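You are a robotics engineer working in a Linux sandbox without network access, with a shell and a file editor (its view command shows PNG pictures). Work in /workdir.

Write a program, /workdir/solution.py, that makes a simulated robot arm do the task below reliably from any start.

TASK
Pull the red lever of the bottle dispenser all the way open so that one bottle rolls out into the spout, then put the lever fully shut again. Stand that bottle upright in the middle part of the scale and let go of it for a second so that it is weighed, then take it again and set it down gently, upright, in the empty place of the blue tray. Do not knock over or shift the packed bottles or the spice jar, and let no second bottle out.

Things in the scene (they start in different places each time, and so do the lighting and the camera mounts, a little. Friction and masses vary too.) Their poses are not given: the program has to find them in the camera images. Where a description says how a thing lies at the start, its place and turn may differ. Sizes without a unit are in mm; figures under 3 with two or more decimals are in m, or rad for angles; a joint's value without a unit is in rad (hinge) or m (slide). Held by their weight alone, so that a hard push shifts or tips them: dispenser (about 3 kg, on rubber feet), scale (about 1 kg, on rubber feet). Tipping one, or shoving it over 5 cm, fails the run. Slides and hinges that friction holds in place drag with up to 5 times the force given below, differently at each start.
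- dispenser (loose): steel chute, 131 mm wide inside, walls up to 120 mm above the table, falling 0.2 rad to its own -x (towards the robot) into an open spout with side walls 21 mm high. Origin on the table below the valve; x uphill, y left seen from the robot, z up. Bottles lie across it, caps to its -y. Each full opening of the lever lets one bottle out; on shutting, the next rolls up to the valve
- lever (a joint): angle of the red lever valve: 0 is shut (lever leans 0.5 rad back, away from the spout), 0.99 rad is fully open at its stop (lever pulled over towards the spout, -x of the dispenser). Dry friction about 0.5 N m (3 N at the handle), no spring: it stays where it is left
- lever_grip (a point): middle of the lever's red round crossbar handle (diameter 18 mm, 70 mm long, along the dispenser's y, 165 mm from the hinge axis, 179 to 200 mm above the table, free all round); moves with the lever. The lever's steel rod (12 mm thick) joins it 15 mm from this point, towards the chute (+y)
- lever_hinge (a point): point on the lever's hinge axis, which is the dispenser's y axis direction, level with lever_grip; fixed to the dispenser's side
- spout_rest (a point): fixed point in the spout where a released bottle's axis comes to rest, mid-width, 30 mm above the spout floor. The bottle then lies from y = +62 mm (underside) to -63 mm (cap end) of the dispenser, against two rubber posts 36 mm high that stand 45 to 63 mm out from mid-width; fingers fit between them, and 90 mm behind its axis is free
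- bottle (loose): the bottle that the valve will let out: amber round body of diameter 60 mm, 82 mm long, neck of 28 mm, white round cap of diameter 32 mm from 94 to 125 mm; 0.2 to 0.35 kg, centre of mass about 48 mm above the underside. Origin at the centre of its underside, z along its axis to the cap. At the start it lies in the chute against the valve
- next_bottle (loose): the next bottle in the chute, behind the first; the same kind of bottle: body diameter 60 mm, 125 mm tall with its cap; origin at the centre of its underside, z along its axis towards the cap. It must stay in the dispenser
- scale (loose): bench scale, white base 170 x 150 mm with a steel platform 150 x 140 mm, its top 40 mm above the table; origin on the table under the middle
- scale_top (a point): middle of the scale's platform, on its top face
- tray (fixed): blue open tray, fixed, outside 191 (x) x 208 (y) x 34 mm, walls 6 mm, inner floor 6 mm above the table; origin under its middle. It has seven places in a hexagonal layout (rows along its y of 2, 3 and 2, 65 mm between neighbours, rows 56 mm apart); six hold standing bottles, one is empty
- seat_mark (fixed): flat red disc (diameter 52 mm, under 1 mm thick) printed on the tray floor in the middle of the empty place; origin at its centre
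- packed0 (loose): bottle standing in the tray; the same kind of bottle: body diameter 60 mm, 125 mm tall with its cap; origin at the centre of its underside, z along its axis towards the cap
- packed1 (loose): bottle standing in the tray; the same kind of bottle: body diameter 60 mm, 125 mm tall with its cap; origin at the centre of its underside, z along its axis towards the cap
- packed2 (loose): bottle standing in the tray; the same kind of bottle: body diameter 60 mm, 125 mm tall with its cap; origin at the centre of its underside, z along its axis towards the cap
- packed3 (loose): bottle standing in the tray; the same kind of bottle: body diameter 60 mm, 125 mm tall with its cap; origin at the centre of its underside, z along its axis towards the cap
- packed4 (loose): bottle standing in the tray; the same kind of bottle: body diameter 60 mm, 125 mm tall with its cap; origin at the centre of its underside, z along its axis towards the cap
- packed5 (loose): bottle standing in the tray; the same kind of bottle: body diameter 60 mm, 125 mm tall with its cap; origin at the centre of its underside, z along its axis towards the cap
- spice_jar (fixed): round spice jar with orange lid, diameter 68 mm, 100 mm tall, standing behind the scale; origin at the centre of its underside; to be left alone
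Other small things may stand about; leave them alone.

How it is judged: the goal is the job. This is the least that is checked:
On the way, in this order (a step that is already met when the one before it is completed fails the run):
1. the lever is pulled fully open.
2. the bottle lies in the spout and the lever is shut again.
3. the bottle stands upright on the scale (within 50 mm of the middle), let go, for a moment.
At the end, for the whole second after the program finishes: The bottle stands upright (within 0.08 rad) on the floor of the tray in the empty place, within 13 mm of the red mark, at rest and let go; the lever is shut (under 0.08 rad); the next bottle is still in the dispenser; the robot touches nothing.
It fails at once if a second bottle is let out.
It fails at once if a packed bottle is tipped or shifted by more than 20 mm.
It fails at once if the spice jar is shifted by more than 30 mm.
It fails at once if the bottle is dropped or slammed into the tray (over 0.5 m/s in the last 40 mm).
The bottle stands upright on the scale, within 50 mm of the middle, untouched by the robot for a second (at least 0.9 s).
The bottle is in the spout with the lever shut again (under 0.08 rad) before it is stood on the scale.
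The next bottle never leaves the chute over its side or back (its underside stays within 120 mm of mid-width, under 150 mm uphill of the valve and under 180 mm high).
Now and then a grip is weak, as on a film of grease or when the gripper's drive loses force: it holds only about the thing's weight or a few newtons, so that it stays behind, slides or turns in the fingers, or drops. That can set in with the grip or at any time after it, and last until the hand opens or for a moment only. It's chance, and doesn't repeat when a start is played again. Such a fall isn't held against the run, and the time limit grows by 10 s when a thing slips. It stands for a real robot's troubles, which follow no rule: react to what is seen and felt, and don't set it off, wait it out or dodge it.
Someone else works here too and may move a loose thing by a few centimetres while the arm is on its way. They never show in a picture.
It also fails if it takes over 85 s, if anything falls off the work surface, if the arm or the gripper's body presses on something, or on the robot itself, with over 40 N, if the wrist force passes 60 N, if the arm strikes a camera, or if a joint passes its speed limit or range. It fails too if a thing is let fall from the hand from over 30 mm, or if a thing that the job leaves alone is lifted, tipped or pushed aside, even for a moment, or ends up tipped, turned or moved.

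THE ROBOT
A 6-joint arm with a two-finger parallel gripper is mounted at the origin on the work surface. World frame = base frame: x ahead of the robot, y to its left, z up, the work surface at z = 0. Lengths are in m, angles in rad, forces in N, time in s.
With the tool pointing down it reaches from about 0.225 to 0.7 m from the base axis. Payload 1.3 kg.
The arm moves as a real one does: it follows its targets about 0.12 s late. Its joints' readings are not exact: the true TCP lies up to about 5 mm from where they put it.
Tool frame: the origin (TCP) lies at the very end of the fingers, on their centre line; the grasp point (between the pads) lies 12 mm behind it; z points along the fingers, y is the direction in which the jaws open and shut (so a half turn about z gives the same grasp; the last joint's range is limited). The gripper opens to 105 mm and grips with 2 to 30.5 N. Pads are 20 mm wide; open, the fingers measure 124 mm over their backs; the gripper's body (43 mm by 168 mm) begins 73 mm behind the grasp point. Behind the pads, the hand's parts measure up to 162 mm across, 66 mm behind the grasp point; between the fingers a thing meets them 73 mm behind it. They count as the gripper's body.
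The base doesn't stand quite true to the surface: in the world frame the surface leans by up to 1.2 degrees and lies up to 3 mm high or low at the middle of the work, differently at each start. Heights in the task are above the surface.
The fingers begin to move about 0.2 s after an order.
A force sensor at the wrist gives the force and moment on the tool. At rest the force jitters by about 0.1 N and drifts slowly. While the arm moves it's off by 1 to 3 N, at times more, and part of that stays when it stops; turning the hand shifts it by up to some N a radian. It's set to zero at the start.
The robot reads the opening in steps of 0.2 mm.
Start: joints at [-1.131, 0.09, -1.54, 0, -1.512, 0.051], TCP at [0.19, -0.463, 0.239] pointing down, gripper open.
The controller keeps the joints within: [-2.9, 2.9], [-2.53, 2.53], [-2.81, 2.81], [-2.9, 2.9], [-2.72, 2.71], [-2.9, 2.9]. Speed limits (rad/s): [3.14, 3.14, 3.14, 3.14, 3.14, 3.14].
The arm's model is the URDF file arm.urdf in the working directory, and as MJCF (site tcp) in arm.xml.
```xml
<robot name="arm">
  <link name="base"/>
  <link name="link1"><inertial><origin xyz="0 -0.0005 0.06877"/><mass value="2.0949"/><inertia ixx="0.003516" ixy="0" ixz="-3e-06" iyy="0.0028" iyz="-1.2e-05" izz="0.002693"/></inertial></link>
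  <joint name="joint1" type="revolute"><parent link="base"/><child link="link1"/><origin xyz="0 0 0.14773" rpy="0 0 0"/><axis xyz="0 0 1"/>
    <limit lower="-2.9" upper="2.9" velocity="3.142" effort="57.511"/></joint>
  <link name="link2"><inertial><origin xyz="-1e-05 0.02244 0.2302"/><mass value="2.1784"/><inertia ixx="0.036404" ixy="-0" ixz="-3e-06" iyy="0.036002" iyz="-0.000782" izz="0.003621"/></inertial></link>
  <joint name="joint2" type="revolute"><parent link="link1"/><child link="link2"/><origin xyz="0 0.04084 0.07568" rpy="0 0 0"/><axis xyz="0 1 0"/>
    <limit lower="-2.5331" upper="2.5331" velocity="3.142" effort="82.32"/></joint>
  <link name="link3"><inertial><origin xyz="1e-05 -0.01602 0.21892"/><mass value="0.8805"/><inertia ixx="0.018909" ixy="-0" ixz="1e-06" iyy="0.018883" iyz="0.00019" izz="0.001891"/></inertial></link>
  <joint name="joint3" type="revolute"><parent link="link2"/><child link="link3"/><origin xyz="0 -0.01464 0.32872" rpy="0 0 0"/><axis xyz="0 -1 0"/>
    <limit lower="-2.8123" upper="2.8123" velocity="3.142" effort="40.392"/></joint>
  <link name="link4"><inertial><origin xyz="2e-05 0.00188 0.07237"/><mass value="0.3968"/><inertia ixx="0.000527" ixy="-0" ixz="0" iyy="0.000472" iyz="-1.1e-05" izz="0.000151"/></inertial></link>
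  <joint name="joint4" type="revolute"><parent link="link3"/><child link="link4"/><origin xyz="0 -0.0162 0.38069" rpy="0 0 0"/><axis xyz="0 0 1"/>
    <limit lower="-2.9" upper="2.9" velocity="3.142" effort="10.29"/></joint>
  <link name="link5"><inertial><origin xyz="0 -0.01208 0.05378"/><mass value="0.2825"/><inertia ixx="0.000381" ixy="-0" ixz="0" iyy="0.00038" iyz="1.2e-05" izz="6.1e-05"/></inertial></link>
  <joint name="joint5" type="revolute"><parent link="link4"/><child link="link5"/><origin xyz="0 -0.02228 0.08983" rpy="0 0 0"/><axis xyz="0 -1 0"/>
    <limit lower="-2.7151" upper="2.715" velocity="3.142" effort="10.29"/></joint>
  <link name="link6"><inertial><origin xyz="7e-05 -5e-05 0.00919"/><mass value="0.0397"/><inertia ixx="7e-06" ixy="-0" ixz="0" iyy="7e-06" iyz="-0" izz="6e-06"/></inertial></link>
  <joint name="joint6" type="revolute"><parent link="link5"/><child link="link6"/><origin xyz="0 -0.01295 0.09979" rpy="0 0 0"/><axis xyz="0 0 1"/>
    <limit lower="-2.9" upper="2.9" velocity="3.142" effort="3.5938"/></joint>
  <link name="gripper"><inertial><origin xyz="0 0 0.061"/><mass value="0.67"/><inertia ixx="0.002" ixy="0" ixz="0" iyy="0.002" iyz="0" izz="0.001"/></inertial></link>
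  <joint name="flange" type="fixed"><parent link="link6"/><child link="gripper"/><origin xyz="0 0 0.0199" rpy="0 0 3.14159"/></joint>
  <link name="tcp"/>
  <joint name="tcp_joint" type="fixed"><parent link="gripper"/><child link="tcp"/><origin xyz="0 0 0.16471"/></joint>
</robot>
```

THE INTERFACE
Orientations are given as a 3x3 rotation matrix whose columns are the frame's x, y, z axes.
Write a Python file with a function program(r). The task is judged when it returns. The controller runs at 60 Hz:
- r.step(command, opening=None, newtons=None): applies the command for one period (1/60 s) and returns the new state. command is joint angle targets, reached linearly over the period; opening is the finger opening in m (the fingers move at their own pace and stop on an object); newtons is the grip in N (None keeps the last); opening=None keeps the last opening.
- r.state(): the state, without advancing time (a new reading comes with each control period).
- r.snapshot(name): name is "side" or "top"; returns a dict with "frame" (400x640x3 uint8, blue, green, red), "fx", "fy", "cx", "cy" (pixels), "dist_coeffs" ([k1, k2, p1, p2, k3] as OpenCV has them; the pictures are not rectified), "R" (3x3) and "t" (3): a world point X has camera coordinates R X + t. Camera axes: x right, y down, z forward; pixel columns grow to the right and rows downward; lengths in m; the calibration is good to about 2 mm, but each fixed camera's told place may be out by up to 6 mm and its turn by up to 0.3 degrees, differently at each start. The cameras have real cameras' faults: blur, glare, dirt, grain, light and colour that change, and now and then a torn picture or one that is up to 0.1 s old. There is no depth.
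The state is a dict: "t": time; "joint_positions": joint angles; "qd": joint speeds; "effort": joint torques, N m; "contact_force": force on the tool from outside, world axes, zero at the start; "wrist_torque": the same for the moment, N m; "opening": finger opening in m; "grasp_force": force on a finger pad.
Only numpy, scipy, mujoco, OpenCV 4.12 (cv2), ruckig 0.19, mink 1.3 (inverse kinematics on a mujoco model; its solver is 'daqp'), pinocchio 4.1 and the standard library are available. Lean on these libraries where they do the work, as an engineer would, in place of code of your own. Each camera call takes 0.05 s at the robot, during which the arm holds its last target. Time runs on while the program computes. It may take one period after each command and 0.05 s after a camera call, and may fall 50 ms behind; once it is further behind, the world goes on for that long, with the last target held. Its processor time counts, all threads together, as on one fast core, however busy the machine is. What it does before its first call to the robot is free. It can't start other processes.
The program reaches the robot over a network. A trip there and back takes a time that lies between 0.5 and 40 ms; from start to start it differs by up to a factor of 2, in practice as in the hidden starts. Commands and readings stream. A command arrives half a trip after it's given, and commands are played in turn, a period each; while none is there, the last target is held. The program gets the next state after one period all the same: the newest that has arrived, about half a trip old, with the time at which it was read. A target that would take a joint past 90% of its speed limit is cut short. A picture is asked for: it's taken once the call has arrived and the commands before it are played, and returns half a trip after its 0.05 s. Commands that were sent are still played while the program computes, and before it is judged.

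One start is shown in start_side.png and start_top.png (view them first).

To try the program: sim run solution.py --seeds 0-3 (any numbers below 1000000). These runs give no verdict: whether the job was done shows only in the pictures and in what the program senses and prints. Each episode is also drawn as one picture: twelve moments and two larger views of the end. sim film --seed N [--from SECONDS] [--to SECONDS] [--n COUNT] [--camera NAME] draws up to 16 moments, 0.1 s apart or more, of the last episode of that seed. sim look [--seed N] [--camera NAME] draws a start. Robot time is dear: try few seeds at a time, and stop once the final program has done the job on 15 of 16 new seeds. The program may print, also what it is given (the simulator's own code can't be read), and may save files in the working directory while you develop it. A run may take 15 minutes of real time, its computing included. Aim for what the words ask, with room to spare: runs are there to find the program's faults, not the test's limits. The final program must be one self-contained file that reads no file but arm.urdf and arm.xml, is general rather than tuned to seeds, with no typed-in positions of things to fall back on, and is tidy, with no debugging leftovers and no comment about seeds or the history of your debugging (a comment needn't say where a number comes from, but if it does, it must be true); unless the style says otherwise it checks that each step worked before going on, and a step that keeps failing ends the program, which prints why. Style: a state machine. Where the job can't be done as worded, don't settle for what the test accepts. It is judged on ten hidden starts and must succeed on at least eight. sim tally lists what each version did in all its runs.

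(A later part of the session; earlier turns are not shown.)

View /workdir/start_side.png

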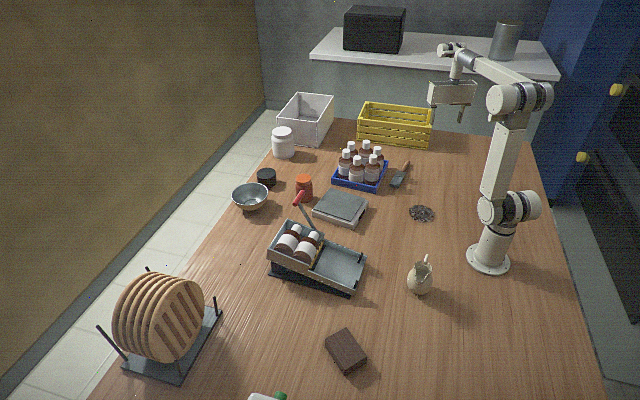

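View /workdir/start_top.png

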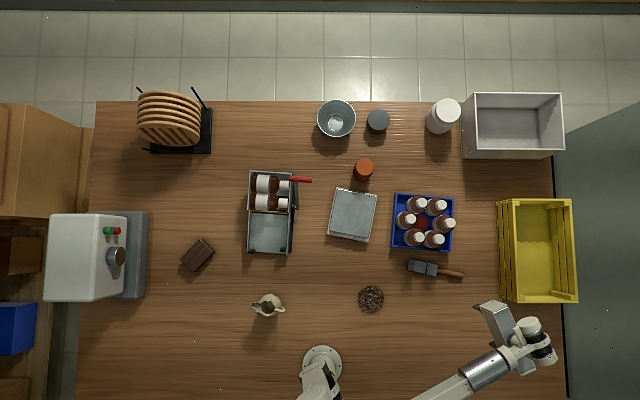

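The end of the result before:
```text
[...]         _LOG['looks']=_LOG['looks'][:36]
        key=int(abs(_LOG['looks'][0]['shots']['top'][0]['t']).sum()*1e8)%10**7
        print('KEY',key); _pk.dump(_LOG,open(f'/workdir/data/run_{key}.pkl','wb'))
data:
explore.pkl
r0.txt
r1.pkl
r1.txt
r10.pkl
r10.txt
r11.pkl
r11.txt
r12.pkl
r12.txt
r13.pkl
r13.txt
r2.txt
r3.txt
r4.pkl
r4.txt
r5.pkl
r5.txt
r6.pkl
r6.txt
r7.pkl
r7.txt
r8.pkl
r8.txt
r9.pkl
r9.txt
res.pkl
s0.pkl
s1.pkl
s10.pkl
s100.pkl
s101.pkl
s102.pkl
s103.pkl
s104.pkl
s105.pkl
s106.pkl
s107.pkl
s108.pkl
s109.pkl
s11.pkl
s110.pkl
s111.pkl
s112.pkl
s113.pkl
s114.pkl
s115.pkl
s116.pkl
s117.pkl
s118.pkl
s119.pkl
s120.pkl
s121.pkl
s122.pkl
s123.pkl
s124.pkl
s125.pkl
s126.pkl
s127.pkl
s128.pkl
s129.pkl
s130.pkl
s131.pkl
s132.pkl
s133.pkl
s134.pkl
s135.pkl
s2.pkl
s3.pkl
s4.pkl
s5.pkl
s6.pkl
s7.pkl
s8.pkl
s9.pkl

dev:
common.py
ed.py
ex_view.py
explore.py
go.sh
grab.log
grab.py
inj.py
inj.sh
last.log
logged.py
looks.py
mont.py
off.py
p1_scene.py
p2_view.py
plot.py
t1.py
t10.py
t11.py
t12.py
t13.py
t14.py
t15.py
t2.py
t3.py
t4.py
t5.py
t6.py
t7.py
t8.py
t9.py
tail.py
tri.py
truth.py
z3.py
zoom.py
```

```bash
cd /workdir && cat dev/t15.py dev/off.py; python3 -c "import mujoco;print(mujoco.__version__)"; head -20 arm.xml
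cat > dev/t16.py <<'E'
import mujoco,numpy as np
from scipy.spatial.transform import Rotation as R
from scipy.optimize import lsq_linear
rng=np.random.default_rng(0)
def run(tag,setup):
    m=mujoco.MjModel.from_xml_string('<mujoco><worldbody><body mocap="true"><geom type="box" size=".01 .0045 .039"/></body><body mocap="true"><geom type="box" size=".142 .066 .002"/></body><body mocap="true"><geom type="cylinder" size=".03 .04"/></body></worldbody></mujoco>')
    setup(m);d=mujoco.MjData(m);rng=np.random.default_rng(0);z=0;zc=0;bad=0;n=0
    for i in range(60000):
        d.mocap_pos[0]=rng.uniform(-.12,.12,3);d.mocap_quat[0]=R.random(random_state=rng).as_quat();mujoco.mj_kinematics(m,d)
        g=mujoco.mj_geomDistance(m,d,0,1,.03,None)
        zc+=mujoco.mj_geomDistance(m,d,0,2,.03,None)==0
        z+=g==0
        if i<3000 or g==0:
            A=np.c_[d.geom_xmat[0].reshape(3,3),-np.eye(3)];s=np.r_[m.geom_size[0],m.geom_size[1]]
            r=lsq_linear(A,-d.geom_xpos[0],(-s,s),method='bvls');t=min(.03,np.linalg.norm(r.fun))
            bad+=abs(max(g,0)-t)>1e-3
    print(tag,'zeros',z,zc,'bad',bad)
run('default',lambda m:None)
def f(m): m.opt.ccd_tolerance=1e-4
run('tol1e-4',f)
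def f(m): m.opt.ccd_tolerance=1e-10
run('tol1e-10',f)
def f(m): m.opt.ccd_iterations=200
run('it',f)
def f(m): m.opt.disableflags|=mujoco.mjtDisableBit.mjDSBL_NATIVECCD
run('nonative',f)
E
OMP_NUM_THREADS=1 python3 dev/t16.py
```

```text
exec(open('dev/t14.py').read().split('def safe')[0])
f=mujoco.mj_geomDistance;seen=[];N=[0]
def g(m,d,a,b,dm,ft):
    v=f(m,d,a,b,dm,ft);N[0]+=1
    if v<=0 and len(seen)<14:
        ft=np.zeros(6);seen.append(1)
        print(m.body(m.geom_bodyid[a]).name,m.geom_type[a],m.body(m.geom_bodyid[b]).name,m.geom_type[b],m.geom_size[b],'dm',round(dm,4),'v',v,'swap',round(f(m,d,b,a,dm,None),4),'big',round(f(m,d,a,b,1.,None),4))
    return v
mujoco.mj_geomDistance=g
for i in (128,100,104):
    try: one(i)
    except TypeError: pass
    print(i,N);seen.clear()
print(Scene().model.opt.ccd_tolerance,Scene().model.opt.ccd_iterations)
"""offline replay helpers"""
import sys,pickle,time,numpy as np,cv2
sys.path.insert(0,'/workdir')
import solution as S
from solution import *
Q0=np.array([-1.1315,.0909,-1.5415,0,-1.5115,.0505])
class Fake:
    def __init__(s,d,q=Q0,o=.105): s.set(d,q,o)
    def set(s,d,q,o): s.d=d;s.i=0;s.q=q;s.o=o
    def state(s): return dict(t=0,joint_positions=s.q,opening=s.o,contact_force=np.zeros(3))
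    def step(s,q,**k): return s.state()
    def snapshot(s,n): s.i+=1; return s.d[n][s.i%len(s.d[n])]
def overlay(scene,view,raw,names,f=4,pad=15,gain=1.1,box_=None):
    P,_=scene.outline(names,view.eye,.004)
    px=view.pixels(P) if len(P) else view.pixels(scene[names[0]][None,:3,3])
    x0,y0=np.maximum(px.min(0)-pad,0).astype(int);x1,y1=(px.max(0)+pad).astype(int)
    if box_: x0,y0,x1,y1=box_
    raw=cv2.copyMakeBorder(raw,0,200,0,200,0)
    z=cv2.resize(np.clip(raw[y0:y1,x0:x1]*gain,0,255).astype(np.uint8),None,fx=f,fy=f,interpolation=cv2.INTER_CUBIC)
    for u,v in px: cv2.circle(z,(int(((u-x0+.5)*f-.5)*8),int(((v-y0+.5)*f-.5)*8)),4,(0,255,0),-1,cv2.LINE_AA,3)
    return z
def tile(ims,c):
    h=max(i.shape[0] for i in ims);w=max(i.shape[1] for i in ims)
    ims=[cv2.copyMakeBorder(i,0,h-i.shape[0],0,w-i.shape[1],0) for i in ims]; ims+=[ims[0]*0]*(-len(ims)%c)
    return np.vstack([np.hstack(ims[j:j+c]) for j in range(0,len(ims),c)])
def fmt(T): return f"{np.round(T[:3,3]*1000,1)} yaw {np.arctan2(T[1,0],T[0,0]):.3f} z {np.round(T[:3,2],2)}"
np.set_printoptions(suppress=True,linewidth=200)
def load(seed): return pickle.load(open(f'/workdir/data/r{seed}.pkl','rb'))
def restore(L,which='after',sc=None):
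    sc=sc or Scene()
    for n,T in L[which].items():
        if n in THING_SHAPES: sc.put(n,T)
    sc.put_arm(L['state']['joint_positions'],L['state']['opening'])
    E=Eyes(None,sc)
    for c,e in zip(E.CAMERAS,L['eyes']):
        v=View((L['shots'][c]*3)[:3],np.zeros(3));v.eye=e.copy();E.views.append(v)
    return sc,E
3.10.0
<mujoco model="arm">
  <compiler angle="radian" eulerseq="XYZ"/>
  <worldbody>
    <body name="link1" pos="0 0 0.14773" euler="0 0 0">
      <joint name="joint1" axis="0 0 1" range="-2.9 2.9" armature="0.947"/>
      <inertial pos="0 -0.0005 0.06877" mass="2.0949" fullinertia="0.003516 0.0028 0.002693 0 -3e-06 -1.2e-05"/>
      <body name="link2" pos="0 0.04084 0.07568" euler="0 0 0">
        <joint name="joint2" axis="0 1 0" range="-2.5331 2.5331" armature="1.65"/>
        <inertial pos="-1e-05 0.02244 0.2302" mass="2.1784" fullinertia="0.036404 0.036002 0.003621 -0 -3e-06 -0.000782"/>
        <body name="link3" pos="0 -0.01464 0.32872" euler="0 0 0">
          <joint name="joint3" axis="0 -1 0" range="-2.8123 2.8123" armature="0.633"/>
          <inertial pos="1e-05 -0.01602 0.21892" mass="0.8805" fullinertia="0.018909 0.018883 0.001891 -0 1e-06 0.00019"/>
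          <body name="link4" pos="0 -0.0162 0.38069" euler="0 0 0">
            <joint name="joint4" axis="0 0 1" range="-2.9 2.9" armature="0.0417"/>
            <inertial pos="2e-05 0.00188 0.07237" mass="0.3968" fullinertia="0.000527 0.000472 0.000151 -0 0 -1.1e-05"/>
            <body name="link5" pos="0 -0.02228 0.08983" euler="0 0 0">
              <joint name="joint5" axis="0 -1 0" range="-2.7151 2.715" armature="0.0394"/>
              <inertial pos="0 -0.01208 0.05378" mass="0.2825" fullinertia="0.000381 0.00038 6.1e-05 -0 0 1.2e-05"/>
              <body name="link6" pos="0 -0.01295 0.09979" euler="0 0 0">
                <joint name="joint6" axis="0 0 1" range="-2.9 2.9" armature="0.00648"/>
default zeros 1589 0 bad 1536
tol1e-4 zeros 1627 23 bad 1536
tol1e-10 zeros 1589 765 bad 1536
it zeros 1589 0 bad 1536
nonative zeros 0 0 bad 72
```

```bash
cd /workdir && cat > dev/t16.py <<'E'
import mujoco,numpy as np
from scipy.spatial.transform import Rotation as R
from scipy.optimize import lsq_linear
print([k for k in dir(mujoco.mjtDisableBit) if k.startswith('mj')],[k for k in dir(mujoco.mjtEnableBit) if k.startswith('mj')])
V=' '.join(f'{a*.01} {b*.0045} {c*.039}' for a in(-1,1) for b in(-1,1) for c in(-1,1))
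def run(tag,setup,mesh=False):
    g0='<geom type="mesh" mesh="m"/>' if mesh else '<geom type="box" size=".01 .0045 .039"/>'
    m=mujoco.MjModel.from_xml_string(f'<mujoco><asset><mesh name="m" vertex="{V}"/></asset><worldbody><body mocap="true">{g0}</body><body mocap="true"><geom type="box" size=".142 .066 .002"/></body></worldbody></mujoco>')
    setup(m);d=mujoco.MjData(m);rng=np.random.default_rng(0);out=[]
    for i in range(8000):
        d.mocap_pos[0]=rng.uniform(-.12,.12,3);d.mocap_quat[0]=R.random(random_state=rng).as_quat();mujoco.mj_kinematics(m,d)
        g=mujoco.mj_geomDistance(m,d,0,1,.03,None)
        A=np.c_[d.xmat[1].reshape(3,3),-np.eye(3)];s=np.r_[.01,.0045,.039,m.geom_size[1]]
        r=lsq_linear(A,-d.xpos[1],(-s,s),method='bvls');t=np.linalg.norm(r.fun)
        out.append((g,t))
    g,t=np.array(out).T;e=np.maximum(g,0)-np.minimum(t,.03)
    print(tag,'zeros',(g==0).sum(),'true at zeros',np.percentile(t[g==0],[0,10,50,90,100]) if (g==0).any() else '', 'over',(e>1e-3).sum(),e.max(),'under',(e<-1e-3).sum(),e.min())
run('default',lambda m:None)
run('mesh',lambda m:None,True)
def f(m): m.opt.disableflags|=mujoco.mjtDisableBit.mjDSBL_NATIVECCD
run('nonative',f)
def f(m): m.opt.disableflags|=mujoco.mjtDisableBit.mjDSBL_MULTICCD
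run('nomulti',f)
E
OMP_NUM_THREADS=1 python3 dev/t16.py
```

```text
['mjDSBL_ACTUATION', 'mjDSBL_AUTORESET', 'mjDSBL_CLAMPCTRL', 'mjDSBL_CONSTRAINT', 'mjDSBL_CONTACT', 'mjDSBL_DAMPER', 'mjDSBL_EQUALITY', 'mjDSBL_EULERDAMP', 'mjDSBL_FILTERPARENT', 'mjDSBL_FRICTIONLOSS', 'mjDSBL_GRAVITY', 'mjDSBL_ISLAND', 'mjDSBL_LIMIT', 'mjDSBL_MIDPHASE', 'mjDSBL_MULTICCD', 'mjDSBL_NATIVECCD', 'mjDSBL_REFSAFE', 'mjDSBL_SENSOR', 'mjDSBL_SPRING', 'mjDSBL_WARMSTART', 'mjNDISABLE'] ['mjENBL_DIAGEXACT', 'mjENBL_ENERGY', 'mjENBL_FWDINV', 'mjENBL_INVDISCRETE', 'mjENBL_OVERRIDE', 'mjENBL_SLEEP', 'mjNENABLE']
default zeros 189 true at zeros [0.00011613 0.00348303 0.01465137 0.02708043 0.02971516] over 0 2.0816681711721685e-17 under 185 -0.029715164837080726
mesh zeros 220 true at zeros [4.13926284e-05 4.42464970e-03 1.54850614e-02 2.74739335e-02
 2.98208633e-02] over 0 2.957790488228307e-10 under 216 -0.02982086328209589
nonative zeros 0 true at zeros  over 81 0.02263807186937936 under 119 -0.03
nomulti zeros 189 true at zeros [0.00011613 0.00348303 0.01465137 0.02708043 0.02971516] over 0 2.0816681711721685e-17 under 185 -0.029715164837080726
```

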